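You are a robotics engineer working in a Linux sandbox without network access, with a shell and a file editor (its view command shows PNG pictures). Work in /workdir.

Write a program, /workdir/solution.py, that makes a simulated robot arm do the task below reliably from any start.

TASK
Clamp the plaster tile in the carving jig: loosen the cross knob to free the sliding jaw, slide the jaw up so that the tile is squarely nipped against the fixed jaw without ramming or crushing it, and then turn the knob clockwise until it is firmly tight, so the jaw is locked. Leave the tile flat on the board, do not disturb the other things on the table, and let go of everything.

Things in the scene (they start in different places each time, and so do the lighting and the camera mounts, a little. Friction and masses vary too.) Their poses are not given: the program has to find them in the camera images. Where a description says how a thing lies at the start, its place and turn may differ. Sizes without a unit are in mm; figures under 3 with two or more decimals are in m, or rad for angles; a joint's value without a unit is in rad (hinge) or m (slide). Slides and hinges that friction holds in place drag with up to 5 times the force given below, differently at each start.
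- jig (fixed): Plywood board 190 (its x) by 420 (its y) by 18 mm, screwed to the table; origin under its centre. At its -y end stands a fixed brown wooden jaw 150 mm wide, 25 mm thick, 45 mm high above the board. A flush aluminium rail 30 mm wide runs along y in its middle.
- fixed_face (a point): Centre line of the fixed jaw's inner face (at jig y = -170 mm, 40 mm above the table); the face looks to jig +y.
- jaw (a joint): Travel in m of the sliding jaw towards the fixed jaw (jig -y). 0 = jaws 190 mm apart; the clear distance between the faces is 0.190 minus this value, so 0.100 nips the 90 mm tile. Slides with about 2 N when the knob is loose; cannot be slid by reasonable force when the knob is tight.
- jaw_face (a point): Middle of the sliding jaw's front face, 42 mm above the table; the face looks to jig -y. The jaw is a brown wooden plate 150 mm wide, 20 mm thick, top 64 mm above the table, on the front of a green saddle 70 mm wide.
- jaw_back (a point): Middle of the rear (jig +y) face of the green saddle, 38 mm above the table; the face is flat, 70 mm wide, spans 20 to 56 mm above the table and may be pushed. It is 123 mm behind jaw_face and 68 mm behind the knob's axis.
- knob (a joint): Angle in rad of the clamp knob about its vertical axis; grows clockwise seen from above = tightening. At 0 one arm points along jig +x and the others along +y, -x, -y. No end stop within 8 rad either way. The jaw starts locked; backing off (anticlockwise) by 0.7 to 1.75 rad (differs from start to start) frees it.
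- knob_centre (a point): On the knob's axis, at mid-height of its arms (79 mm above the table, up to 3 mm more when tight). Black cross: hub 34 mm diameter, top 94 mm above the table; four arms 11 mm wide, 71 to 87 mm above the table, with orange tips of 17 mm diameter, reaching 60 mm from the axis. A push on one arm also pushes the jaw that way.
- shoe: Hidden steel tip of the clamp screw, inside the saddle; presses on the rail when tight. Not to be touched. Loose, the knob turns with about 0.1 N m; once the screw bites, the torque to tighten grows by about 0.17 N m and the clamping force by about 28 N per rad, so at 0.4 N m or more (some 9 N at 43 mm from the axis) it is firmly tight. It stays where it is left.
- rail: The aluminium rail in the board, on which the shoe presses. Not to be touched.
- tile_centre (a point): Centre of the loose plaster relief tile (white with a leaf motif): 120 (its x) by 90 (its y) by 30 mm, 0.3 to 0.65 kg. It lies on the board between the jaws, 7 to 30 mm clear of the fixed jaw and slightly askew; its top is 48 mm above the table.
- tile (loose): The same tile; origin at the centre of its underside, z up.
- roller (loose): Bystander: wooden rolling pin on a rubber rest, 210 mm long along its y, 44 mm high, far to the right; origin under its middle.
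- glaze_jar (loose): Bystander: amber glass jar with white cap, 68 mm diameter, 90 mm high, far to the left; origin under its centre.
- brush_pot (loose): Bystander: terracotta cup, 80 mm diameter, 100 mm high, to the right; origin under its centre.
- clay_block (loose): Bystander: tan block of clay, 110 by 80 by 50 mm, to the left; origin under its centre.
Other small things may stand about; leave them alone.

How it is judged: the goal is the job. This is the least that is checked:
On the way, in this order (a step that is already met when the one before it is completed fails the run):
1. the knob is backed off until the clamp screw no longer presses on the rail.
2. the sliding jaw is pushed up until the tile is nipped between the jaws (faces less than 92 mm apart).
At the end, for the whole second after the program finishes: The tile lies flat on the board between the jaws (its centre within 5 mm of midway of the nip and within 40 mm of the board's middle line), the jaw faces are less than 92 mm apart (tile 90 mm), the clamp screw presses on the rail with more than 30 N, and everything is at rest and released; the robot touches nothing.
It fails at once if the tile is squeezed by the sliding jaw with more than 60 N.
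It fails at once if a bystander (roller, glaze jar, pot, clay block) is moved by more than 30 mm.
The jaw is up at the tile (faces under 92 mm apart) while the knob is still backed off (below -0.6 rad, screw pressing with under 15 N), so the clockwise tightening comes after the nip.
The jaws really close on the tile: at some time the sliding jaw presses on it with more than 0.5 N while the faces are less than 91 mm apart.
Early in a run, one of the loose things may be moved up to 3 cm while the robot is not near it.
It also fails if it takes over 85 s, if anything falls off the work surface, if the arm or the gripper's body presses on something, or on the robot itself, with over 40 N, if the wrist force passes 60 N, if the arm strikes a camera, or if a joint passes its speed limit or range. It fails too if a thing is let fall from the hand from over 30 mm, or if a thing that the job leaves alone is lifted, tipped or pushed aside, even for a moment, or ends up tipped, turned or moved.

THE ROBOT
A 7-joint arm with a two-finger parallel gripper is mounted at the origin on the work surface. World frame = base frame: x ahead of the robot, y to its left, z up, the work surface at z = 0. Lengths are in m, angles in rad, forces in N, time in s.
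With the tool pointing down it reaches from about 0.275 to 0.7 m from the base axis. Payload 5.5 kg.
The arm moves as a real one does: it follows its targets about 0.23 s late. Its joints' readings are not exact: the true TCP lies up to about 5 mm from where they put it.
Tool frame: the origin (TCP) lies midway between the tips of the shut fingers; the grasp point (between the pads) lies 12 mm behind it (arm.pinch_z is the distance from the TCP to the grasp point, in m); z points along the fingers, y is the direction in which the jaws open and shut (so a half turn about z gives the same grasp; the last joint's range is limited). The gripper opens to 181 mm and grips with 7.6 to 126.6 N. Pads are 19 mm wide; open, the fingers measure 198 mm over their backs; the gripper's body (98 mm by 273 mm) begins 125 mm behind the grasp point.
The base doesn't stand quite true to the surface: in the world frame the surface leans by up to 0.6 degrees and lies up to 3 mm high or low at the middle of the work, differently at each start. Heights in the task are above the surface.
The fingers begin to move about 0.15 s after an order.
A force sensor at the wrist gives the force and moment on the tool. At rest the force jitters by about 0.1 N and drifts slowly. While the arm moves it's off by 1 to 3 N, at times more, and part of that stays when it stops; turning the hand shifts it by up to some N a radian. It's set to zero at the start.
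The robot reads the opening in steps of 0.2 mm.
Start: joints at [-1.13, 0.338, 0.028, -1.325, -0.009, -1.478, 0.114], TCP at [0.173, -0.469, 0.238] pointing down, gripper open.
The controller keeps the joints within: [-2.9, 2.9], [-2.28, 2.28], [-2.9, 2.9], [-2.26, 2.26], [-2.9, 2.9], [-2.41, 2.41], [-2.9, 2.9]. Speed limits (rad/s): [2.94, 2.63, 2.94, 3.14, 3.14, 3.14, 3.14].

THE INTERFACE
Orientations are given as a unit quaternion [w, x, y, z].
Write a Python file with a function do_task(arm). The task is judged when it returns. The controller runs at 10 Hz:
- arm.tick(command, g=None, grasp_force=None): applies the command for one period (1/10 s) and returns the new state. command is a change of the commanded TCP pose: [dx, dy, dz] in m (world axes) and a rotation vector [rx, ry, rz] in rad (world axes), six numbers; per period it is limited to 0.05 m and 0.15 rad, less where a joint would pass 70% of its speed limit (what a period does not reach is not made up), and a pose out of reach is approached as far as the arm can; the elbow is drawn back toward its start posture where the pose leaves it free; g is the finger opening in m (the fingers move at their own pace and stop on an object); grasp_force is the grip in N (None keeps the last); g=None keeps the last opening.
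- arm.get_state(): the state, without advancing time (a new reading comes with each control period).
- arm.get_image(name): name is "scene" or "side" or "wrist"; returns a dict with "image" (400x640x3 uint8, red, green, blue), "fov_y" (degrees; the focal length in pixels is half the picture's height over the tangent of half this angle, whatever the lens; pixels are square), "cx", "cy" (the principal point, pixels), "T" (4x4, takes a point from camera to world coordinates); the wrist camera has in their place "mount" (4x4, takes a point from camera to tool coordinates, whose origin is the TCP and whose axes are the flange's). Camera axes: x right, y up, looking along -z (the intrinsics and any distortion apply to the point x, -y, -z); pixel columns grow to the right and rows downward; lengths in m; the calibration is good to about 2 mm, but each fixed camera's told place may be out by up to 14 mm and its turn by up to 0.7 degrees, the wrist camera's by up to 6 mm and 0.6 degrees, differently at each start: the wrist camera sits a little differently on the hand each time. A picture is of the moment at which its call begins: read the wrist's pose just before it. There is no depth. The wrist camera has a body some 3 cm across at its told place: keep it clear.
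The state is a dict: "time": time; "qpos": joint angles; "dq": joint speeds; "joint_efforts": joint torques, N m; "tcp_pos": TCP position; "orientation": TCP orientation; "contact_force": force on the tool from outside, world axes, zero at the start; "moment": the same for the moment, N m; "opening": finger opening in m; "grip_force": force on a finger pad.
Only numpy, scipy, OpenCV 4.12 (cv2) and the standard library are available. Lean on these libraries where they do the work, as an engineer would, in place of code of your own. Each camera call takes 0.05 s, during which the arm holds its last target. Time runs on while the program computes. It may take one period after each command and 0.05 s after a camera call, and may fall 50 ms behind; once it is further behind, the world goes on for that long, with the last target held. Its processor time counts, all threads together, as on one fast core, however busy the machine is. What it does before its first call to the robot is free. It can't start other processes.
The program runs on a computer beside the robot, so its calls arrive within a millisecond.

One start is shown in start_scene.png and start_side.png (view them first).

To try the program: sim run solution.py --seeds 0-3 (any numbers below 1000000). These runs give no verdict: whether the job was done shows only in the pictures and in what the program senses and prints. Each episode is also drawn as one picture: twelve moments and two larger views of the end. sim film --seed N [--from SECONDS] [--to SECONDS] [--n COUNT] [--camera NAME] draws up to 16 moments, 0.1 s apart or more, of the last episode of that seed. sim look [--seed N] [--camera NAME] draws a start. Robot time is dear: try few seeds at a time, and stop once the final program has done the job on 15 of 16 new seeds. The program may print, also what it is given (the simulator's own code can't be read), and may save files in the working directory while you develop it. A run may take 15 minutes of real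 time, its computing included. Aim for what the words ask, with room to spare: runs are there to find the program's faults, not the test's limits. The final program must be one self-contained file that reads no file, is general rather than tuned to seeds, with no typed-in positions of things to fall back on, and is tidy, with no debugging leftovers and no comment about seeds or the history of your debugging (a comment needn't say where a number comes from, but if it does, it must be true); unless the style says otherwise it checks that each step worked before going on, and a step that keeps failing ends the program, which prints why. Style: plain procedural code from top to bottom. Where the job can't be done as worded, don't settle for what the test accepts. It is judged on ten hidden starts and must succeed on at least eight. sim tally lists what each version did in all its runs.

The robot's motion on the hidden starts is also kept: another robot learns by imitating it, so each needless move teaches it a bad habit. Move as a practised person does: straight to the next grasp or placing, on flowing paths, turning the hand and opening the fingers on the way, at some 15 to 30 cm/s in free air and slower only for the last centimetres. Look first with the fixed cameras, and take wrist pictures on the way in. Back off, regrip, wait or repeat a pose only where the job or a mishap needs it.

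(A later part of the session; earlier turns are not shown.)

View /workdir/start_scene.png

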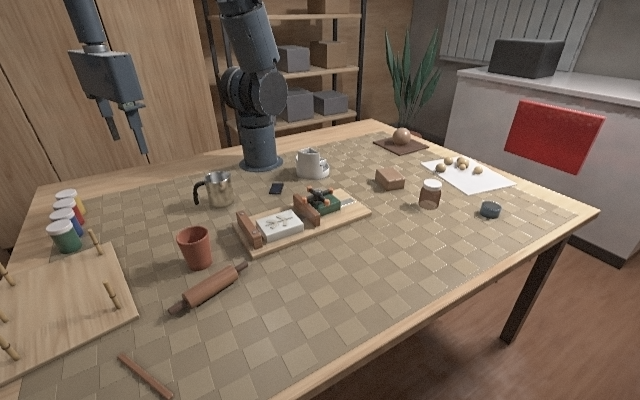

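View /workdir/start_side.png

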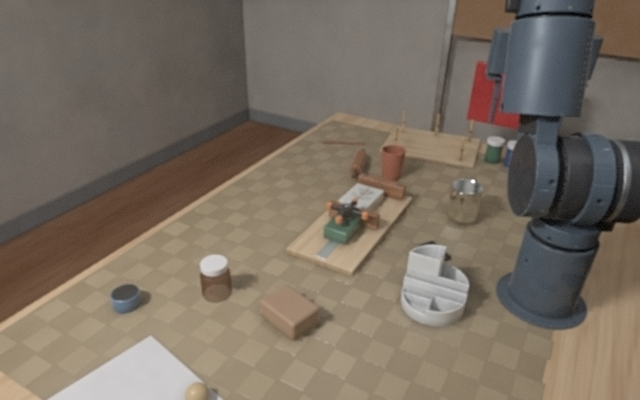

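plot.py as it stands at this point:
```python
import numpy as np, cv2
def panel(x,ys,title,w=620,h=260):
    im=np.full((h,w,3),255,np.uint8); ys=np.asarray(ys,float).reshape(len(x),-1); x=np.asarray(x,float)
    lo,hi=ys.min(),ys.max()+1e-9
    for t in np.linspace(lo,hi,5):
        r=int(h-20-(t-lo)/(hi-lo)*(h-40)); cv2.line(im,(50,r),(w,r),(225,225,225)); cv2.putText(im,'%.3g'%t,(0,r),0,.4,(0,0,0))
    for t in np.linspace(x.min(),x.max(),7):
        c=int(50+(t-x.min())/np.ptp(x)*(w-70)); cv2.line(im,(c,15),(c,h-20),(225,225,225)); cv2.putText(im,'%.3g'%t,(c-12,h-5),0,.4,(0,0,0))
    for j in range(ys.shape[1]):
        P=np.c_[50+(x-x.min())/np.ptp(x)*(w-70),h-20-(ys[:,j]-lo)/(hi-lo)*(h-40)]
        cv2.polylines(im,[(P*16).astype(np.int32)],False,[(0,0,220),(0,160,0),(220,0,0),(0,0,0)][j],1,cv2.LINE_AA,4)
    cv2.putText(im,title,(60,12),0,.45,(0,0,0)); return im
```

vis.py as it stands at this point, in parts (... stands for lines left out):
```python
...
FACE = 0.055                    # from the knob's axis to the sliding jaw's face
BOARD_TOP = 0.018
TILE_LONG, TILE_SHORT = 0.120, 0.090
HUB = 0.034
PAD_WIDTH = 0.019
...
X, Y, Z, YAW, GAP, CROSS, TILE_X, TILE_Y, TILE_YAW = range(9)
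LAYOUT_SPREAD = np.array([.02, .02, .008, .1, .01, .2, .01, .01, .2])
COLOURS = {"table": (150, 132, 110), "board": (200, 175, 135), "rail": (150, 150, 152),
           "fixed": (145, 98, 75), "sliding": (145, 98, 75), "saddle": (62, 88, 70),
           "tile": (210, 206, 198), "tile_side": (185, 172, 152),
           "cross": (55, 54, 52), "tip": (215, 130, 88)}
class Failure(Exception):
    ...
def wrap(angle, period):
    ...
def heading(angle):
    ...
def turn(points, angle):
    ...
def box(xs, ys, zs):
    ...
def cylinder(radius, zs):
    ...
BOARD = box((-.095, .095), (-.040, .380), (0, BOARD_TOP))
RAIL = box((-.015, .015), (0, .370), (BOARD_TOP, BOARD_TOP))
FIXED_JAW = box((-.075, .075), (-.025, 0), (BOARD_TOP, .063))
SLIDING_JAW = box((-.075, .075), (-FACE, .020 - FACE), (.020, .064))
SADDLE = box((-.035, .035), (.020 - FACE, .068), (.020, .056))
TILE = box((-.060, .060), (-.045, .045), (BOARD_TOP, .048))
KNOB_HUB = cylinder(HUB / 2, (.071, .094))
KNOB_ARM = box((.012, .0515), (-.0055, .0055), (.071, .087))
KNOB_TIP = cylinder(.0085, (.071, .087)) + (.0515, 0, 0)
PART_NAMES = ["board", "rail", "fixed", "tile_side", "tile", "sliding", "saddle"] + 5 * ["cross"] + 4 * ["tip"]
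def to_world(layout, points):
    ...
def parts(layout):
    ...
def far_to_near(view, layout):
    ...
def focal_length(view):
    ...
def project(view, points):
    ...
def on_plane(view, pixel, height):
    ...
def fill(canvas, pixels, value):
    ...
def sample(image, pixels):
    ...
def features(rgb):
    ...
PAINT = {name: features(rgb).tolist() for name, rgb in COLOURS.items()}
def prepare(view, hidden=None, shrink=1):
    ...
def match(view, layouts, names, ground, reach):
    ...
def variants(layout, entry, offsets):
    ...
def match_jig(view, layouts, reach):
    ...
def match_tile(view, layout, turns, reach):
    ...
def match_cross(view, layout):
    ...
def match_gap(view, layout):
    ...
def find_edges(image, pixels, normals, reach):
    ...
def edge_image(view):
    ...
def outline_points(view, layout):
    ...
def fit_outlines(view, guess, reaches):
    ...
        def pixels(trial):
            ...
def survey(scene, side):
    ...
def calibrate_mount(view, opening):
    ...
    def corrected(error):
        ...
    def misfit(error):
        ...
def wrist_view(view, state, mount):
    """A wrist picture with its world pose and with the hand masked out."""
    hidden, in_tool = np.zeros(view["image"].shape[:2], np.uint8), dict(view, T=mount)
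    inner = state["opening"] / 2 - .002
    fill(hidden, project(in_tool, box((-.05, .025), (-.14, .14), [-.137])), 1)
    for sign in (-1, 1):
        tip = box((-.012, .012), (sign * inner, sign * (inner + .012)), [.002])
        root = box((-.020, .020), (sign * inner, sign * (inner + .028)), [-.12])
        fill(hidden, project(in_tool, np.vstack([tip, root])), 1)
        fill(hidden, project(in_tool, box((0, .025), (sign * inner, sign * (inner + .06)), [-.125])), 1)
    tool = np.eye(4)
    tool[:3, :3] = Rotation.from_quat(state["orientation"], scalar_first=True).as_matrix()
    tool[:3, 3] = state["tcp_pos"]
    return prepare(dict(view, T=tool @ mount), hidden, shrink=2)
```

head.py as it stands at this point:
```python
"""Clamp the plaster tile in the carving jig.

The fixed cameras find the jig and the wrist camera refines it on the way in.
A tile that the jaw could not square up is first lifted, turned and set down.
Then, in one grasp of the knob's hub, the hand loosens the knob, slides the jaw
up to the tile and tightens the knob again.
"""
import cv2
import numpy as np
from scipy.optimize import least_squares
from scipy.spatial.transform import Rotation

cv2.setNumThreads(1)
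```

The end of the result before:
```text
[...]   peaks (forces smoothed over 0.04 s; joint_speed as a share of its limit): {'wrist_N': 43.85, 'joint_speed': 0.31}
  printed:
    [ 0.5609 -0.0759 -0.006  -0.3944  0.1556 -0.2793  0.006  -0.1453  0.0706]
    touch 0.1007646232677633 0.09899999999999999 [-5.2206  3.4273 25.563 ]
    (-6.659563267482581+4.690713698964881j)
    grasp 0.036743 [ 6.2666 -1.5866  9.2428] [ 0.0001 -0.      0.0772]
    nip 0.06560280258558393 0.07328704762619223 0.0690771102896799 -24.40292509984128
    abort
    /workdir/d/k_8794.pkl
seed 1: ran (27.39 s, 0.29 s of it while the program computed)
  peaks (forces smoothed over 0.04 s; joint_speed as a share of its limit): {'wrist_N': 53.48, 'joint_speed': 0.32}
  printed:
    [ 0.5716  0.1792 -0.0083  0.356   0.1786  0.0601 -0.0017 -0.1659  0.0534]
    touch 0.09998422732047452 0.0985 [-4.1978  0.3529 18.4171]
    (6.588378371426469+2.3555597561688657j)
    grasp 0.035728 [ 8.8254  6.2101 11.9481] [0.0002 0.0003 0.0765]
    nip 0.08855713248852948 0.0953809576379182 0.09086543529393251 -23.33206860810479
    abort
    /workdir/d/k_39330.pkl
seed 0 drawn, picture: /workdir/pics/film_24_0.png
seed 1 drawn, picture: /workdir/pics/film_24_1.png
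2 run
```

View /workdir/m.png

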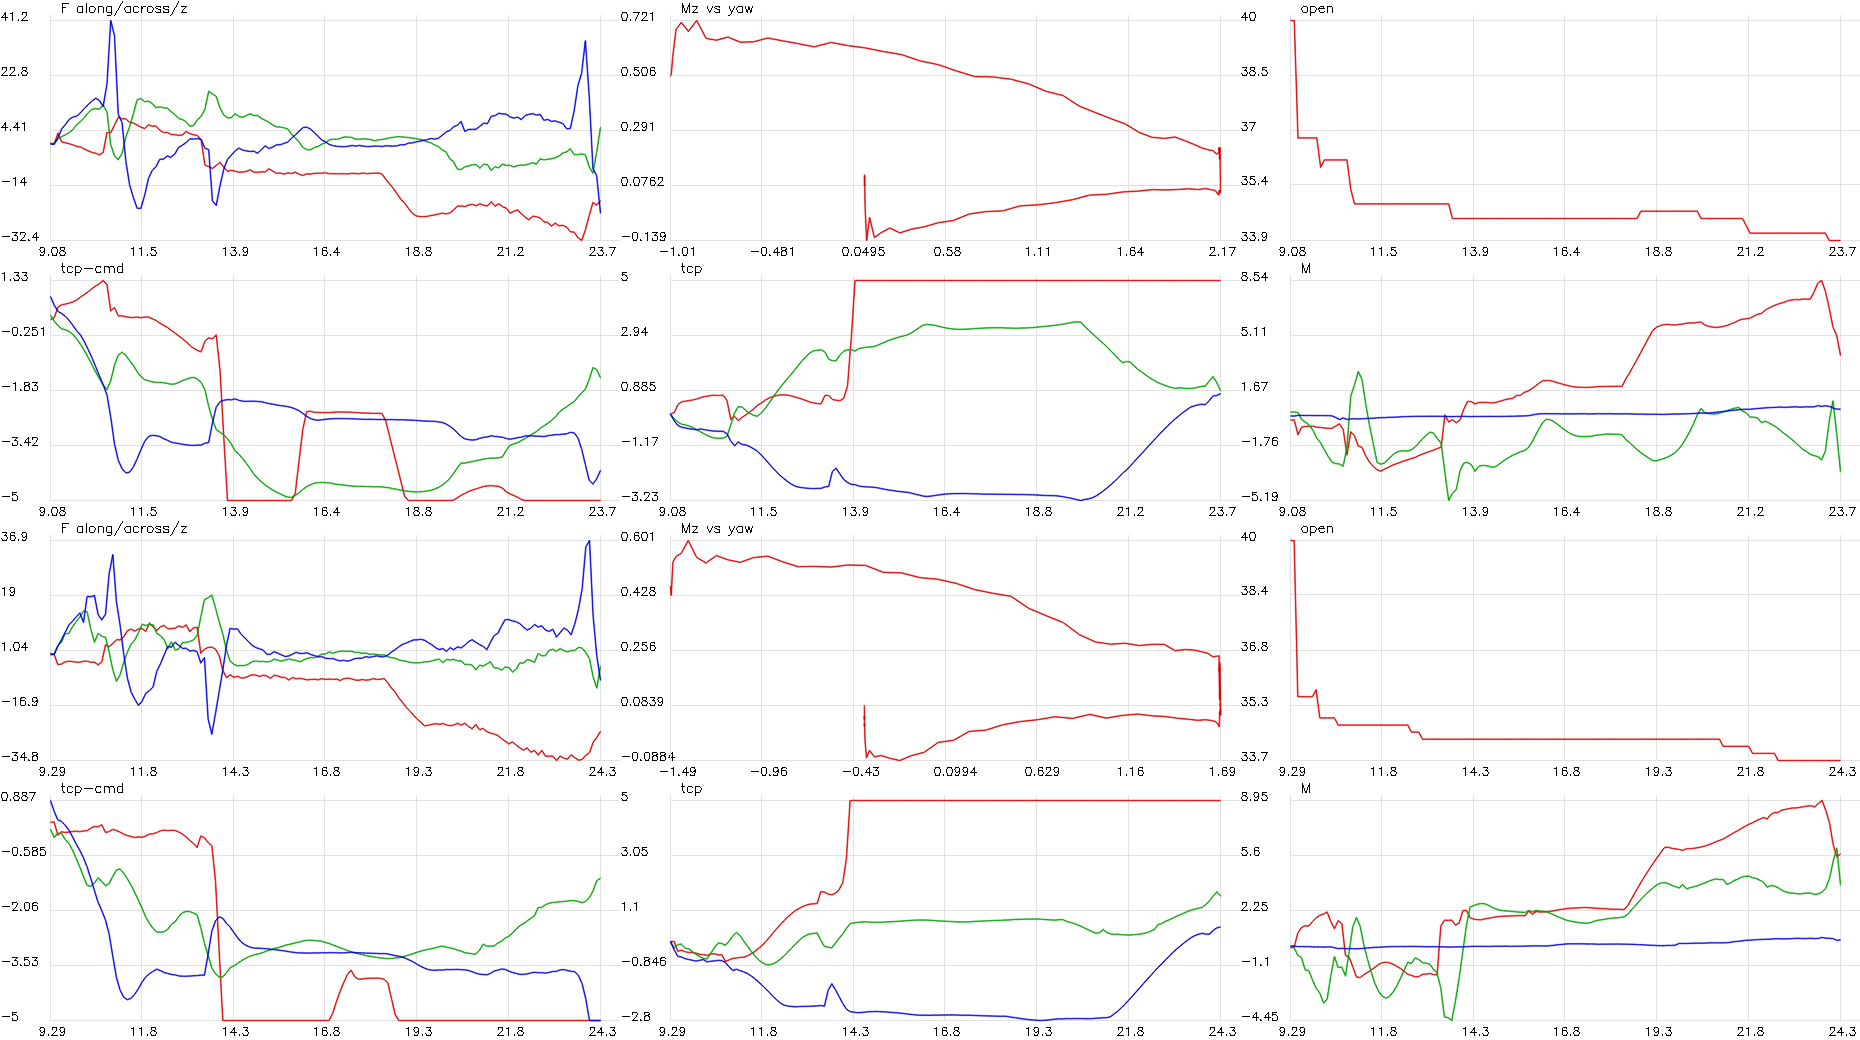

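```bash
cd /workdir; python3 - <<'E'
from plot import *; import pickle
np.set_printoptions(precision=3,suppress=True,linewidth=220)
L,FF,d=pickle.load(open('d/k_8794.pkl','rb')); S=[s for _,s,g in L]; t=np.array([s['time'] for s in S])
Q=np.array([s['qpos'] for s in S]); V=np.array([s['dq'] for s in S]); T=np.array([s['joint_efforts'] for s in S]); F=np.array([s['contact_force'] for s in S])
L2=pickle.load(open('d/f_23533.pkl','rb')); S2=[s for _,s in L2]; t2=[s['time'] for s in S2]; Q2=np.array([s['qpos'] for s in S2]); V2=np.array([s['dq'] for s in S2]); T2=np.array([s['joint_efforts'] for s in S2])
cv2.imwrite('m.png',np.vstack([np.hstack([panel(t,Q[:,[0,2,4]],'q1 q3 q5'),panel(t,V[:,[0,2,4]].clip(-.3,.3),'dq 1 3 5'),panel(t,V[:,[1,3,5]].clip(-.1,.1),'dq 2 4 6')]),
np.hstack([panel(t,T[:,[0,2,4]],'tau 1 3 5'),panel(t,T[:,[1,3,5]]-T[90,[1,3,5]],'tau 2 4 6'),panel(t,F,'F')]),
np.hstack([panel(t2,Q2[:,[0,2,4]],'free q1 q3 q5'),panel(t2,V2[:,[0,2,4]].clip(-.3,.3),'dq'),panel(t2,T2[:,[0,2,4]],'tau')]),
np.hstack([panel(t2,Q2[:,[6]],'free q7'),panel(t2,V2[:,[1,3,5]].clip(-.1,.1),'dq'),panel(t2,T2[:,[1,3,5]]-T2[40,[1,3,5]],'tau')])]))
for (p,s,g) in L:
  if 8.8<s['time']<11.5: print(round(s['time'],1),(s['tcp_pos']-p[:3])*1e3,s['contact_force'],s['dq'],s['joint_efforts'].round(1))
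E
```

View /workdir/m.png

```text
8.9 [ 0.19  -0.309  1.496] [-9.589 -4.815 -0.256] [ 0.009  0.007 -0.017 -0.005  0.007  0.017 -0.005] [ 13.5 -41.4 -22.6   3.5   4.5   4.4  -0.9]
9.0 [ 0.28  -0.316  1.126] [-9.65  -4.993  0.247] [ 0.009  0.007 -0.011 -0.001  0.009  0.01  -0.008] [ 13.5 -39.7 -22.7   3.1   4.5   4.4  -0.9]
9.1 [ 0.23  -0.314  0.872] [-9.844 -5.04   0.151] [ 0.007  0.006 -0.013  0.001  0.007  0.002 -0.005] [ 13.5 -39.6 -22.7   3.5   4.5   4.5  -0.9]
9.2 [ 0.047 -0.305  0.619] [-9.616 -5.005  0.041] [ 0.009  0.006 -0.012 -0.002  0.01   0.    -0.005] [ 13.5 -39.9 -22.8   4.7   4.5   4.5  -0.9]
9.3 [-0.188 -0.534  0.441] [-9.506 -8.852  2.281] [ 0.003  0.003 -0.01  -0.001  0.002  0.001 -0.009] [ 15.6 -39.6 -21.2   6.6   5.1   4.5  -0.8]
9.4 [-0.298 -0.559  0.381] [-7.675 -6.418  5.178] [ 0.007  0.001 -0.01   0.001  0.002  0.011 -0.005] [ 14.  -37.  -22.    9.1   5.4   3.9  -0.8]
9.5 [-0.331 -0.571  0.294] [-7.028 -6.408  6.717] [ 0.005 -0.001 -0.011  0.     0.005 -0.    -0.004] [ 14.2 -35.8 -21.8  11.1   5.5   3.9  -0.8]
9.6 [-0.391 -0.573  0.177] [-6.21  -6.382  8.449] [ 0.006 -0.    -0.008  0.     0.006  0.008 -0.006] [ 14.  -34.8 -22.   12.8   5.6   3.1  -0.8]
9.7 [-0.482 -0.576  0.035] [-5.067 -6.399  9.141] [ 0.007  0.002 -0.009  0.001  0.006  0.    -0.004] [ 14.  -34.  -21.9  14.6   5.6   3.   -0.8]
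9.8 [-0.626 -0.575 -0.119] [-3.384 -6.581  9.49 ] [ 0.004 -0.    -0.008  0.     0.003  0.001 -0.006] [ 13.9 -33.4 -22.1  16.8   5.8   2.6  -0.8]
9.9 [-0.8   -0.594 -0.241] [-2.386 -6.794 10.598] [ 0.003 -0.001 -0.008  0.     0.006  0.001 -0.003] [ 13.9 -32.  -22.   19.3   5.9   2.   -0.8]
10.0 [-0.989 -0.596 -0.431] [-0.88  -6.681 12.067] [ 0.006 -0.001 -0.01  -0.002  0.004  0.001 -0.007] [ 13.8 -31.6 -22.2  22.2   6.    1.4  -0.9]
10.1 [-1.198 -0.589 -0.652] [ 0.795 -6.738 13.258] [ 0.006  0.001 -0.007 -0.001  0.002 -0.    -0.002] [ 13.8 -30.5 -22.3  25.5   6.2   0.7  -0.9]
10.2 [-1.432 -0.593 -0.893] [ 2.076 -6.72  14.539] [ 0.005  0.001 -0.005  0.002  0.003  0.002 -0.01 ] [ 13.3 -29.7 -22.   29.    6.2  -0.2  -0.9]
10.3 [-1.653 -0.582 -1.15 ] [ 2.357 -6.529 15.389] [ 0.     0.     0.    -0.    -0.001  0.    -0.049] [ 11.5 -30.2 -19.9  31.8   5.9  -1.2  -1. ]
10.4 [-1.856 -0.571 -1.417] [ 2.406 -6.042 14.719] [ 0.002 -0.001 -0.001 -0.001 -0.002  0.002 -0.127] [  2.7 -35.1  -9.1  32.5   4.   -2.1  -1.2]
10.5 [-2.059 -0.586 -1.669] [ 3.264 -7.404 12.707] [-0.001 -0.002 -0.001  0.001 -0.002 -0.    -0.222] [-12.7 -44.8  11.5  30.5   0.1  -3.1  -1.2]
10.6 [-2.139 -0.424 -1.965] [ -1.532 -12.94   20.285] [-0.031 -0.001  0.046 -0.001 -0.031 -0.006 -0.315] [-15.8 -58.8  23.4  25.7  -4.2  -4.   -1.3]
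10.7 [-1.606  0.174 -2.602] [-11.687  -8.907  41.471] [-0.05  -0.001  0.091  0.    -0.064 -0.023 -0.407] [-15.6 -77.   20.   18.1  -4.7  -3.8  -1.3]
10.8 [-1.234 -0.082 -3.375] [-16.32  -10.265  36.34 ] [-0.069 -0.01   0.101 -0.001 -0.056 -0.023 -0.498] [-14.2 -91.5  21.4   8.   -4.5  -2.2  -1.3]
10.9 [-0.873  0.023 -3.842] [-18.609 -12.624  10.108] [-0.079 -0.016  0.115 -0.019 -0.065 -0.013 -0.579] [ -12.6 -104.8   21.5    0.9   -5.5   -0.5   -1.3]
11.0 [-0.801 -0.006 -4.085] [-16.666 -13.429   7.277] [-0.083 -0.032  0.129 -0.043 -0.072  0.004 -0.652] [ -12.4 -105.7   21.5    2.7   -5.3   -1.4   -1.4]
11.1 [-0.871  0.049 -4.205] [-11.752 -16.168  -5.549] [-0.092 -0.034  0.137 -0.047 -0.077  0.004 -0.72 ] [ -11.8 -108.5   21.     4.4   -5.2   -1.8   -1.4]
11.2 [-1.003  0.126 -4.187] [ -8.175 -16.992 -13.512] [-0.096 -0.031  0.147 -0.049 -0.083  0.001 -0.777] [ -11.3 -112.    20.7    4.1   -5.    -1.8   -1.4]
11.3 [-1.127  0.182 -4.032] [ -4.053 -19.215 -17.755] [-0.102 -0.035  0.153 -0.051 -0.082 -0.001 -0.828] [ -11.  -113.7   20.4    3.3   -4.8   -1.4   -1.4]
11.4 [-1.304  0.24  -3.806] [  0.519 -21.167 -21.375] [-0.102 -0.033  0.154 -0.052 -0.087 -0.    -0.868] [ -10.9 -114.2   20.     2.2   -4.5   -0.6   -1.4]
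11.5 [-1.423  0.309 -3.54 ] [  1.294 -21.385 -21.413] [-0.105 -0.031  0.153 -0.052 -0.084  0.005 -0.903] [ -10.8 -113.3   19.9    1.4   -4.4   -0.4   -1.4]
```

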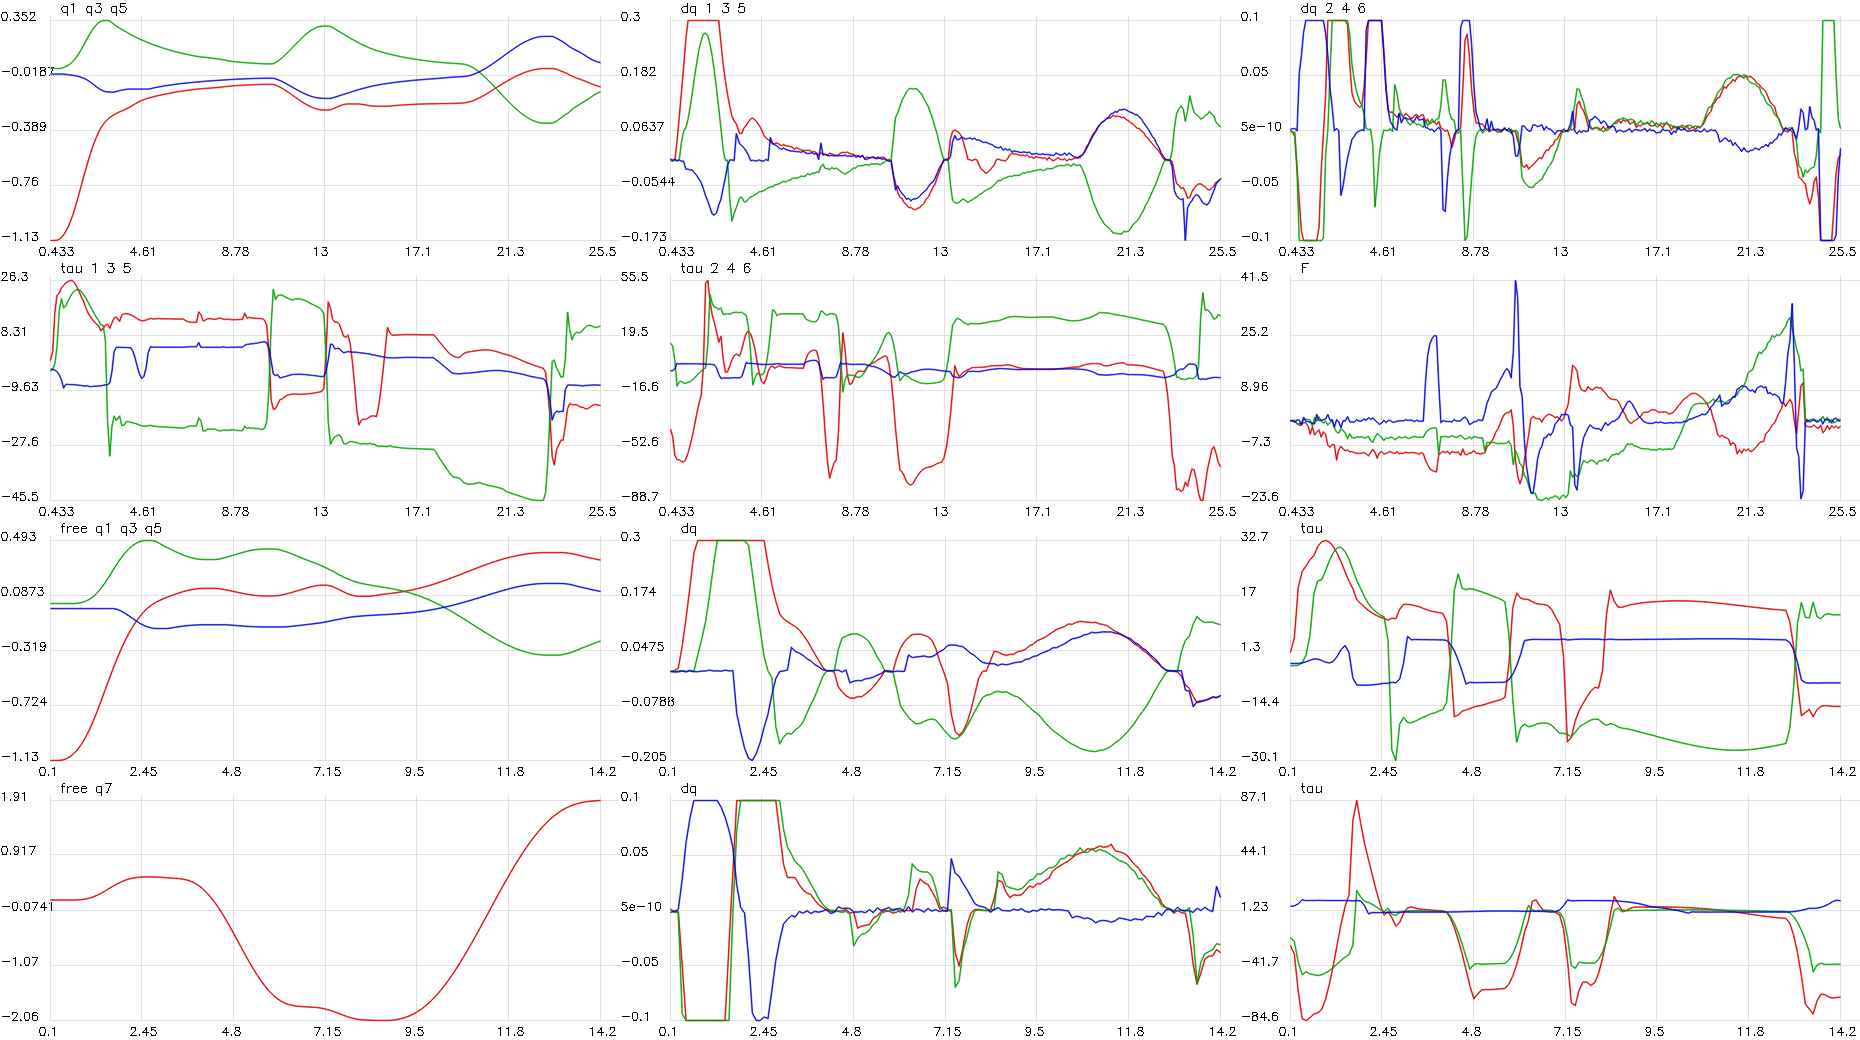

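```bash
cd /workdir; sed -i 's/^import cv2$/from types import SimpleNamespace\n\nimport cv2/' head.py
python3 - <<'E'
s=open('vis.py').read()
s=s.replace('''    tool = np.eye(4)
    tool[:3, :3] = Rotation.from_quat(state["orientation"], scalar_first=True).as_matrix()
    tool[:3, 3] = state["tcp_pos"]
    return prepare(dict(view, T=tool @ mount), hidden, shrink=2)
''','''    tool = np.eye(4)
    tool[:3, :3] = Rotation.from_quat(state["orientation"], scalar_first=True).as_matrix()
    tool[:3, 3] = state["tcp_pos"]
    return prepare(dict(view, T=tool @ mount), hidden, shrink=2)


def view_margin(view, points):
    """By how many pixels the points stay inside the wrist picture, above the gripper's body."""
    pixels = project(view, points)
    height, width = view["image"].shape[:2]
    return min(pixels.min(), ((width, .72 * height) - pixels).min())

''')
open('vis.py','w').write(s)
E
cat > ctl.py <<'E'
# -------------------------------------------------------------------- motion
# A pose is [x, y, z, yaw] with the tool pointing down. The planned path is a sum
# of smooth strokes, so that moves and corrections blend into one another.

def yaw_of(state):
    x_axis = Rotation.from_quat(state["orientation"], scalar_first=True).apply([1, 0, 0])
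    return np.arctan2(x_axis[1], x_axis[0])


def start_hand(arm, state, wrist):
    pose = np.r_[state["tcp_pos"], yaw_of(state)]
    return SimpleNamespace(arm=arm, state=state, clock=0.0, pose=pose, goal=pose.copy(), strokes=[],
                           opening=None, grip=None, free_readings=[], zero=np.zeros(3), bias=0j,
                           wrist=wrist, mount=calibrate_mount(wrist, state["opening"]))


def planned_pose(hand, time):
    pose = hand.goal.copy()
    for begin, duration, change in hand.strokes:
        u = np.clip((time - begin) / duration, 0, 1)
        pose -= change * (1 - u * u * (3 - 2 * u))
    return pose


def add_stroke(hand, change, begin, duration=None):
    """Add a smooth change of pose to the plan; returns the time at which it ends."""
    change = np.array(change, float)
    if duration is None:
        duration = max(.45 + np.linalg.norm(change[:3]) / SPEED, .3 + abs(change[3]) / TURN_SPEED)
    hand.goal += change
    hand.strokes.append((begin, duration, change))
    return begin + duration


def stroke_over(hand, pose, begin, duration=None):
    return add_stroke(hand, (pose - hand.goal) * (1, 1, 0, 1), begin, duration)


def stroke_to_height(hand, height, begin, duration=None):
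    return add_stroke(hand, (0, 0, height - hand.goal[2], 0), begin, duration)


def tick(hand):
    """Follow the plan for one period."""
    hand.clock += PERIOD
    step = planned_pose(hand, hand.clock) - hand.pose
    step /= max(1, np.linalg.norm(step[:3]) / .048, abs(step[3]) / .148)
    hand.pose = hand.pose + step
    hand.state = hand.arm.tick(np.r_[step[:3], 0, 0, step[3]], hand.opening, hand.grip)


def fly_until(hand, time):
    """Follow the plan with an empty hand in free air, where the force readings are all error."""
    while hand.clock < time - PERIOD / 2:
        tick(hand)
        hand.free_readings.append((yaw_of(hand.state), *hand.state["contact_force"]))


def zero_force(hand):
    """Fit the sensor's error: an offset plus a sideways bias that turns with the hand."""
    yaw, fx, fy, fz = np.array(hand.free_readings).T
    phase, sideways = np.exp(1j * yaw), fx + 1j * fy
    spread = phase - phase.mean()
    hand.bias = np.vdot(spread, sideways) / (np.vdot(spread, spread).real + .2)
    offset = np.mean((sideways - hand.bias * phase)[-5:])
    hand.zero = np.array([offset.real, offset.imag, fz[-5:].mean()])


def force(hand):
    turning = hand.bias * np.exp(1j * yaw_of(hand.state))
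    return np.array(hand.state["contact_force"]) - hand.zero - (turning.real, turning.imag, 0)


def guarded_until(hand, time, limit):
    """Follow the plan; stop and return False if the force passes the limit."""
    while hand.clock < time - PERIOD / 2:
        tick(hand)
        if np.linalg.norm(force(hand)) > limit:
            hand.strokes, hand.goal = [], np.r_[hand.state["tcp_pos"], hand.pose[3]]
            return False
    return True


def yielding_tick(hand, velocity=(0, 0, 0), turn_rate=0.0, load=(0, 0, 0), stiff_axis=None):
    """Move for one period while giving way to any force other than the wanted load."""
    excess = force(hand) - load
    if stiff_axis is not None:
        excess -= stiff_axis * (excess @ stiff_axis)
    give = np.clip(GIVE * (excess - np.clip(excess, -2, 2)), -.006, .006)
    hand.goal += PERIOD * np.r_[velocity + give, turn_rate]
    tick(hand)


# ------------------------------------------------------------------ approach

def tile_skew(layout):
    return wrap(layout[TILE_YAW], np.pi)


def tile_needs_placing(layout, tolerance):
    return (abs(tile_skew(layout)) > tolerance * MAX_SKEW
            or abs(layout[TILE_X]) > MAX_OFF_LINE + .012 * (tolerance - 1))


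def knob_grasp(layout, near_yaw):
    """The pose with the fingertips between the knob's arms."""
    yaw = near_yaw + wrap(layout[YAW] + layout[CROSS] + np.pi / 4 - near_yaw, np.pi / 2)
    return SimpleNamespace(tile=False, opening=SLOT_OPENING, pose=np.r_[to_world(layout, (0, 0, .074)), yaw])


def tile_grasp(layout, from_yaw, then_yaw):
    """The grasp and the turn that square the tile up with the least turning of the hand.

    Across its length the fingers clear the jaws while the tile is nearly square,
    across its width while it is well askew.
    """
    skew, centre = tile_skew(layout), to_world(layout, (layout[TILE_X], layout[TILE_Y], BOARD_TOP + .009))
    options = []
    for quarter in range(-4, 5):
        yaw, lengthwise = layout[YAW] + skew + quarter * np.pi / 2, quarter % 2 == 1
        clear = abs(skew) < .95 if lengthwise else abs(skew) > .6
        for swing in (-skew, np.copysign(np.pi, skew) - skew):
            wrist = np.array([yaw, yaw + swing]) - np.arctan2(centre[1], centre[0])
            if clear and np.abs(wrist).max() < WRIST_RANGE:
                cost = abs(yaw - from_yaw) + 2 * abs(swing) + .8 * abs(yaw + swing - then_yaw)
                options.append((cost, yaw, swing, TILE_LONG if lengthwise else TILE_SHORT))
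    _, yaw, swing, width = min(options)
    return SimpleNamespace(tile=True, opening=width + .022, pose=np.r_[centre, yaw], swing=swing, width=width)


def next_grasp(hand, layout, backed_off, earlier=None):
    """The grasp that comes next. An earlier choice stands unless it is clearly wrong."""
    knob_yaw = np.arctan2(layout[Y], layout[X]) - .25 + backed_off      # leaves the wrist room both ways
    tolerance = 1 if earlier is None else .7 if earlier.tile else 1.3
    if tile_needs_placing(layout, tolerance):
        return tile_grasp(layout, hand.goal[3], knob_grasp(layout, knob_yaw).pose[3])
    return knob_grasp(layout, knob_yaw if earlier is None or earlier.tile else earlier.pose[3])


def best_moment(hand, points, until):
    """The latest moment on the planned path at which the wrist camera sees the points well."""
    best = (-np.inf, hand.clock)
    for time in np.arange(hand.clock, until, PERIOD):
        pose, tool = planned_pose(hand, time - LAG), np.eye(4)
        tool[:3] = np.c_[heading(pose[3]), heading(pose[3] - np.pi / 2), (0, 0, -1), pose[:3]]
        best = max(best, (min(view_margin(dict(hand.wrist, T=tool @ hand.mount), points), 30), time))
    return best[1]


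def look(hand, layout):
    """Refine the layout by a wrist picture, moving on meanwhile. None if the picture does not fit."""
    state = hand.state
    view = wrist_view(hand.arm.get_image("wrist"), state, hand.mount)
    hand.clock += CAMERA_TIME
    fly_until(hand, hand.clock + PERIOD)
    score, layout = match_jig(view, variants(layout, YAW, (-.04, 0, .04)), .05)
    if view_margin(view, to_world(layout, KNOB_HUB)) > 30:
        layout = match_cross(view, layout)
    if view_margin(view, to_world(layout, [(0, -FACE - layout[GAP], .063)])) > 30:
        layout = match_gap(view, layout)
    fly_until(hand, hand.clock + PERIOD)
    _, layout = match_tile(view, layout, np.radians(np.arange(-18, 19, 6)), .045)
    layout, fits = fit_outlines(view, layout, (5, 3, 2))
    if fits["tile"] < .7:
        fly_until(hand, hand.clock + PERIOD)
        _, layout = match_tile(view, layout, np.radians(np.arange(-90, 90, 9)), .06)
        layout, fits = fit_outlines(view, layout, (5, 3, 2))
    layout[Z] += HEIGHT_CORRECTION
    print("DBG look", round(state["time"], 2), layout.round(4), round(score, 2), {k: round(float(v), 2) for k, v in fits.items()})
    DBG["views"].append((view, layout.copy()))  # DBG
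    return layout if score > .45 and fits["tile"] > .6 and fits["board"] > .5 else None


def landmarks(layout, with_knob):
    """World points that a wrist picture should show."""
    tile = turn(TILE, layout[TILE_YAW]) + (layout[TILE_X], layout[TILE_Y], 0)
    far_end = box((-.05, .05), (-FACE, .05) if with_knob else [-FACE], [.07])
    return to_world(layout, np.vstack([tile, far_end, (0, -FACE - layout[GAP] - .01, .063)]))


def reach_next_grasp(hand, layout, backed_off):
    """Fly to the tile or the knob, looking on the way, and lower the open fingers round it."""
    grasp = next_grasp(hand, layout, backed_off)
    for _ in range(4):
        begin = hand.clock
        if hand.goal[2] < layout[Z] + VIEW_HEIGHT:
            begin = (begin + stroke_to_height(hand, layout[Z] + VIEW_HEIGHT, begin)) / 2
        arrival = stroke_over(hand, grasp.pose, begin)
        sink = begin + .6 * (arrival - begin)
        stroke_to_height(hand, layout[Z] + HOVER_HEIGHT, sink, arrival + .5 - sink)
        moment = best_moment(hand, landmarks(layout, not grasp.tile), arrival - .15)
        fly_until(hand, begin + .3)
        hand.opening = grasp.opening
        fly_until(hand, moment)
        seen = look(hand, layout)
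        if seen is None:
            fly_until(hand, arrival)
            continue
        layout, earlier, grasp = seen, grasp, next_grasp(hand, seen, backed_off, grasp)
        if earlier.tile and not grasp.tile:
            continue
        hand.opening = grasp.opening
        arrival = max(arrival, stroke_over(hand, grasp.pose, hand.clock))
        begin = max(hand.clock, arrival - .2)
        end = stroke_to_height(hand, grasp.pose[2], begin, .6 + (hand.goal[2] - grasp.pose[2]) / .13)
        fly_until(hand, begin + .4)
        zero_force(hand)
        if guarded_until(hand, end, 15):
            return layout, grasp
        print("the fingers met something on the way down; looking again")
    raise Failure("could not bring the fingers round the " + ("tile" if grasp.tile else "knob"))


# ------------------------------------------------------------------- the job

def close_fingers(hand, width, grip):
    """Close on something of known width, giving way to it; False if the width felt is another."""
    hand.opening, hand.grip = width - .015, grip
    for count in range(10):
        before = hand.state["opening"]
        yielding_tick(hand)
        if count >= 2 and before - hand.state["opening"] < .001:
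            break
    print("DBG closed", hand.state["time"], hand.state["opening"], force(hand).round(1))
    return abs(hand.state["opening"] - width) < .006


def open_fingers(hand, opening):
    hand.opening = opening
    for _ in range(3):
        tick(hand)


def place_tile(hand, layout, grasp):
    """Lift the tile, turn it square and set it down on the middle line near the fixed jaw."""
    if not close_fingers(hand, grasp.width, TILE_GRIP):
        print("the tile is not between the fingers as expected")
        open_fingers(hand, grasp.opening)
        return layout
    placed = layout.copy()
    placed[[TILE_X, TILE_Y, TILE_YAW]] = 0, -FACE - layout[GAP] + FINGER_ROOM + TILE_SHORT / 2, 0
    target = np.r_[to_world(placed, (0, placed[TILE_Y], 0)), grasp.pose[3] + grasp.swing]
    over_jaws = abs(grasp.swing) > .6       # a small turn fits between the jaws
    lift = .075 if over_jaws else .015
    risen = add_stroke(hand, (0, 0, lift, 0), hand.clock)
    arrival = stroke_over(hand, target, risen - .3)
    end = stroke_to_height(hand, grasp.pose[2], max(risen, arrival - .3), .7 + lift / .13)
    held = guarded_until(hand, end + PERIOD, 30) and abs(hand.state["opening"] - grasp.width) < .006
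    print("DBG placed", hand.state["time"], force(hand).round(1), (hand.state["tcp_pos"] - hand.goal[:3]).round(4))
    if not held and hand.state["tcp_pos"][2] > grasp.pose[2] + .008:
        raise Failure("the tile slipped or caught on something while it was being turned")
    open_fingers(hand, grasp.width + .012)
    return placed


def loosen_knob(hand, angle):
    """Turn the knob anticlockwise, then take hold of its hub.

    The fingers stay loose between the arms for the turn, so that the arm's wobble
    cannot strain the knob. Closing them on the hub takes up their play.
    """
    if angle > 0 and not guarded_until(hand, add_stroke(hand, (0, 0, 0, angle), hand.clock), 40):
        raise Failure("the knob does not turn")
    if not close_fingers(hand, HUB, KNOB_GRIP):
        raise Failure("the fingers did not seat on the knob's hub")


def slide_jaw(hand, layout):
    """Push the jaw up until the tile stops it. Returns the jaw's travel and the push that holds it."""
    forward = heading(layout[YAW] - np.pi / 2)
    skew = abs(tile_skew(layout))
    to_nip = layout[GAP] - TILE_SHORT
    to_corners = layout[GAP] - TILE_SHORT * np.cos(skew) - TILE_LONG * np.sin(skew)
    origin, drag, drags, speed = hand.goal[:3].copy(), -force(hand) @ forward + 14, [], 0.0
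    while True:
        ordered = (hand.goal[:3] - origin) @ forward
        travel = (hand.state["tcp_pos"] - layout[:3]) @ forward
        push = -force(hand) @ forward
        if .005 < travel < to_corners - .003:
            drags.append(push)
            drag = np.median(drags) if len(drags) > 3 else drag
        if push > drag + NIP_PUSH:
            print("DBG nip", hand.state["time"], "travel %.4f of %.4f drag %.1f push %.1f" % (travel, to_nip, drag, push))
            return travel, drag + .7 * NIP_PUSH
        if ordered > to_nip + .025:
            raise Failure("the jaw met no tile")
        creep = .013 if ordered < to_nip else .007
        speed = min(speed + .02, np.clip(3 * (to_corners - ordered), creep, SLIDE_SPEED))
        yielding_tick(hand, speed * forward, stiff_axis=forward)


def draw_jaw_back(hand, layout, travel):
    """Return the jaw to where it was and let go of the knob."""
    backward = heading(layout[YAW] + np.pi / 2)
    end = add_stroke(hand, np.r_[backward * (travel + .004), 0], hand.clock, .6 + abs(travel) / .04)
    while hand.clock < end + LAG:
        yielding_tick(hand, stiff_axis=backward)
    open_fingers(hand, SLOT_OPENING)


def tighten_knob(hand, layout, push, to_locked, angle):
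    """Turn the knob clockwise until it is firm and let go. Returns the last torque on it.

    The jaw is held against the tile for the first to_locked radians. The sensor's
    moment drifts as the hand turns, so the torque is taken from its drop on letting go.
    """
    backward = heading(layout[YAW] + np.pi / 2)
    first_yaw, rate, moments = hand.goal[3], 0.0, []
    while first_yaw - hand.goal[3] < angle:
        turned = first_yaw - hand.goal[3]
        rate = min(rate + .3, TIGHTEN_SPEED)
        holding = np.clip(1 - (turned - to_locked) / .8, 0, 1)
        yielding_tick(hand, turn_rate=-rate, load=holding * push * backward)
        moments.append(hand.state["moment"][2])
        if np.linalg.norm(force(hand)) > 48:
            break
        if len(moments) > 10 and np.median(moments[-3:]) - np.median(moments[4:7]) > FIRM_RISE:
            break
    hand.opening = SLOT_OPENING
    for share in (.7, .4, .15, 0, 0):
        hand.goal[3] -= share * rate * PERIOD
        tick(hand)
    torque = np.median(moments[-3:]) - hand.state["moment"][2]
    print("DBG tight", hand.state["time"], "turned %.2f rise %.2f torque %.2f" % (first_yaw - hand.goal[3], np.median(moments[-3:]) - np.median(moments[4:7]), torque))
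    return torque


def withdraw_and_check(hand, layout):
    """Lift the hand clear and confirm by a wrist picture that the tile sits square in the nip."""
    end = stroke_to_height(hand, layout[Z] + VIEW_HEIGHT, hand.clock)
    fly_until(hand, end - .2)
    nipped = layout.copy()
    nipped[:3] = to_world(layout, (0, TILE_SHORT - layout[GAP], 0))
    nipped[[GAP, TILE_Y, TILE_YAW]] = TILE_SHORT, -FACE - TILE_SHORT / 2, 0
    seen = look(hand, nipped)
    fly_until(hand, end + LAG)
    if seen is None:
        raise Failure("the last picture does not show the clamped tile")
    if seen[GAP] > TILE_SHORT + .004 or abs(tile_skew(seen)) > .04 or abs(seen[TILE_X]) > .040:
        raise Failure("the tile does not sit square in the nip")


def clamp_tile(arm):
    state = arm.get_state()
    wrist, scene, side = (arm.get_image(name) for name in ("wrist", "scene", "side"))
    layout = survey(prepare(scene), prepare(side))
    print("DBG survey", layout.round(4))
    hand = start_hand(arm, state, wrist)
    DBG["hand"] = hand; DBG["fixed"] = (scene, side, wrist, state)  # DBG

    backed_off = 0.0
    for _ in range(4):
        layout, grasp = reach_next_grasp(hand, layout, backed_off)
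        if grasp.tile:
            layout = place_tile(hand, layout, grasp)
            continue
        loosen_knob(hand, BACK_OFF - backed_off)
        layout[CROSS] += BACK_OFF - backed_off
        backed_off = BACK_OFF
        travel, push = slide_jaw(hand, layout)
        if travel > layout[GAP] - TILE_SHORT - .003:
            break
        print("the jaw stopped short of the nip; drawing it back")
        draw_jaw_back(hand, layout, travel)
    else:
        raise Failure("could not nip the tile squarely")

    first_yaw = hand.goal[3]
    torque = tighten_knob(hand, layout, push, BACK_OFF, BACK_OFF + PAST_START)
    if torque < FIRM_TORQUE and close_fingers(hand, HUB, KNOB_GRIP):
        torque = tighten_knob(hand, layout, 0, 0, .4)
    layout[CROSS] += hand.goal[3] - first_yaw
    withdraw_and_check(hand, layout)
    if torque < FIRM_TORQUE:
        raise Failure("the knob took only %.2f N m" % torque)
    print("tile clamped; knob tightened to %.2f N m" % torque)


def do_task(arm):
    try:
        clamp_tile(arm)
    except Failure as failure:
        print("stopped:", failure)
E
cat > const.py <<'E'
# The arm.
PERIOD, CAMERA_TIME, LAG = 0.1, 0.05, 0.23          # s
SPEED, TURN_SPEED = 0.24, 0.95                      # mean speeds in free air, m/s and rad/s
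WRIST_RANGE = 2.6                                   # rad either way from the arm's own heading
VIEW_HEIGHT, HOVER_HEIGHT = 0.18, 0.125             # of the fingertips above the table, m
GIVE = np.array([3e-4, 3e-4, 1.5e-4])               # m/s per N of unwanted force
HEIGHT_CORRECTION = 0.003                           # the wrist pictures read heights this much low, m

# The tile.
MAX_SKEW = 0.15                 # rad; up to this the jaw itself squares the tile up
MAX_OFF_LINE = 0.026            # m from the board's middle line
FINGER_ROOM = 0.025             # m left between the fixed jaw and a tile that is set down
TILE_GRIP = 30                  # N

# The knob and the jaw.
SLOT_OPENING = 0.060            # m; the fingers fit loosely between the knob's arms
KNOB_GRIP = 20                  # N
BACK_OFF = 2.0                  # rad; the screw is free after 1.75 at most
PAST_START = 1.15               # rad; the screw starts at least 0.7 past its bite and is firm at 1.8
FIRM_TORQUE = 0.4               # N m
FIRM_RISE = 0.5                 # N m above the loose torque; firm whatever the sensor's drift
TIGHTEN_SPEED = 1.1             # rad/s
SLIDE_SPEED = 0.06              # m/s
NIP_PUSH = 12                   # N above the jaw's drag

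E
cat > dbg.py <<'E'


import pickle
DBG={"views":[],"log":[]}
np.set_printoptions(suppress=True,linewidth=200)
_tick=tick; _do=do_task
def tick(hand):
    _tick(hand); DBG["log"].append((hand.pose.copy(),hand.state,force(hand)))
def do_task(arm):
    DBG["views"].clear(); DBG["log"].clear()
    try: _do(arm)
    finally:
        n='/workdir/d/r_%d.pkl'%(int(DBG['fixed'][0]['image'].astype(np.int64).sum())%100000)
        strip=lambda v:{k:x for k,x in v.items() if k!='features'}
        pickle.dump(dict(log=DBG['log'],views=[(strip(v),l) for v,l in DBG['views']],fixed=[strip(v) for v in DBG['fixed']]),open(n,'wb'))
        F=np.array([f for _,_,f in DBG['log']]); Q=np.array([s['qpos'] for _,s,_ in DBG['log']])
        print(n,'q7 %.2f %.2f'%(Q[:,6].min(),Q[:,6].max()),'bias',np.round(DBG['hand'].bias,1))
E
cat > build.sh <<'E'
cat head.py const.py vis.py ctl.py dbg.py > dev.py
cat head.py const.py vis.py ctl.py | grep -v DBG > solution.py
E
cat > pr.py <<'E'
from plot import *; import pickle,sys
rows=[]
for f in sys.argv[1:]:
  L=pickle.load(open(f'd/r_{f}.pkl','rb'))['log']; S=[s for _,s,_ in L]; t=np.array([s['time'] for s in S]); X=np.array([s['tcp_pos'] for s in S]); P=np.array([p for p,_,_ in L])
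  V=np.linalg.norm(np.gradient(X,t,axis=0),axis=1)
  rows.append(np.hstack([panel(t,[f for _,_,f in L],'F '+f),panel(t,np.c_[[s['moment'][2] for s in S],P[:,3]/4],'Mz, yaw/4'),panel(t,np.c_[V,X[:,2],[s['opening'] for s in S]],'speed z open')]))
cv2.imwrite('m.png',np.vstack(rows))
E
sh build.sh; sim run dev.py --seeds 0,1,10
```

```text
seed 0: ran (8.58 s, 0.18 s of it while the program computed)
  peaks (forces smoothed over 0.04 s; joint_speed as a share of its limit): {'wrist_N': 26.85, 'joint_speed': 0.37}
  printed:
    DBG survey [ 0.5461 -0.0576  0.     -0.3831  0.157  -0.3044  0.0076 -0.1445  0.0478]
    DBG look 2.83 [ 0.5614 -0.0757 -0.003  -0.3953  0.1558 -0.2823  0.0057 -0.1454  0.0722] 0.82 {'board': 1.0, 'rail': 0.8, 'fixed': 0.69, 'tile_side': 1.0, 'tile': 1.0, 'sliding': 0.89, 'saddle': 0.91, 'cross': 0.79, 'tip': 0.68}
    DBG closed 7.2833 0.041006 [ 11.7   1.5 -25. ]
    stopped: the fingers did not seat on the knob's hub
    /workdir/d/r_8222.pkl q7 -1.99 0.11 bias (-6.4+4.2j)
seed 1: ran (17.37 s, 0.42 s of it while the program computed)
  peaks (forces smoothed over 0.04 s; joint_speed as a share of its limit): {'wrist_N': 32.72, 'joint_speed': 0.37}
  printed:
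    DBG survey [ 0.5741  0.1775  0.      0.3609  0.1792  0.0871 -0.0014 -0.1684  0.055 ]
    DBG look 2.97 [ 0.5734  0.1836 -0.0096  0.3543  0.181   0.0438 -0.0018 -0.1676  0.0535] 0.76 {'board': 0.75, 'rail': 0.62, 'fixed': 0.97, 'tile_side': 0.96, 'tile': 1.0, 'sliding': 0.92, 'saddle': 0.96, 'cross': 0.73, 'tip': 0.56}
    DBG closed 7.8167 0.037758 [  8.8  -2.4 -19.1]
    DBG nip 11.4167 travel 0.0923 of 0.0910 drag 8.8 push 21.9
    DBG tight 14.9167 turned 3.29 rise 0.32 torque 0.63
    DBG look 15.62 [ 0.6036  0.0982 -0.0074  0.3562  0.0916 -0.9936 -0.0023 -0.1013  0.0021] 0.69 {'board': 0.89, 'rail': 1.0, 'fixed': 1.0, 'tile_side': 1.0, 'tile': 1.0, 'sliding': 0.93, 'saddle': 1.0, 'cross': 0.68, 'tip': 0.61}
    tile clamped; knob tightened to 0.63 N m
    /workdir/d/r_32493.pkl q7 -1.30 1.86 bias (5.8+1j)
seed 10: ran (23.75 s, 0.25 s of it while the program computed)
  peaks (forces smoothed over 0.04 s; joint_speed as a share of its limit): {'wrist_N': 39.34, 'joint_speed': 0.37}
  printed:
    DBG survey [ 0.552   0.1258  0.     -0.282   0.1683  0.2855 -0.0071 -0.1295 -1.5983]
    DBG look 3.1 [ 0.5518  0.1078 -0.0033 -0.2835  0.1708  0.2765 -0.0088 -0.1313 -1.5605] 0.61 {'board': 1.0, 'rail': 1.0, 'fixed': 0.79, 'tile_side': 0.4, 'tile': 1.0, 'sliding': 0.78, 'saddle': 1.0, 'cross': 0.75, 'tip': 0.88}
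    DBG closed 5.45 0.089929 [-0.2  2.4 20.8]
    DBG placed 8.95 [-0.7  1.6 -5.3] [-0.0002 -0.0006  0.0032]
    DBG look 10.25 [ 0.5506  0.107  -0.0025 -0.2846  0.1698  0.2571  0.0015 -0.155  -0.0002] 0.7 {'board': 0.93, 'rail': 0.71, 'fixed': 0.76, 'tile_side': 0.5, 'tile': 1.0, 'sliding': 0.75, 'saddle': 0.72, 'cross': 0.7, 'tip': 0.83}
    DBG closed 14.6 0.034713 [ 19.4  -2.1 -35. ]
    DBG nip 17.8 travel 0.0823 of 0.0798 drag 8.5 push 22.1
    DBG tight 21.3 turned 3.29 rise 0.22 torque 0.55
    DBG look 22.0 [ 0.5298  0.0299 -0.0024 -0.2805  0.0934 -0.7931  0.0011 -0.0993 -0.0068] 0.73 {'board': 0.48, 'rail': 1.0, 'fixed': 0.79, 'tile_side': 1.0, 'tile': 0.85, 'sliding': 0.84, 'saddle': 1.0, 'cross': 0.61, 'tip': 0.67}
    stopped: the last picture does not show the clamped tile
    /workdir/d/r_41754.pkl q7 -1.02 2.15 bias (-2.1-2.2j)
seed 0 drawn, picture: /workdir/pics/film_27_0.png
seed 1 drawn, picture: /workdir/pics/film_27_1.png
seed 10 drawn, picture: /workdir/pics/film_27_10.png
3 run
```

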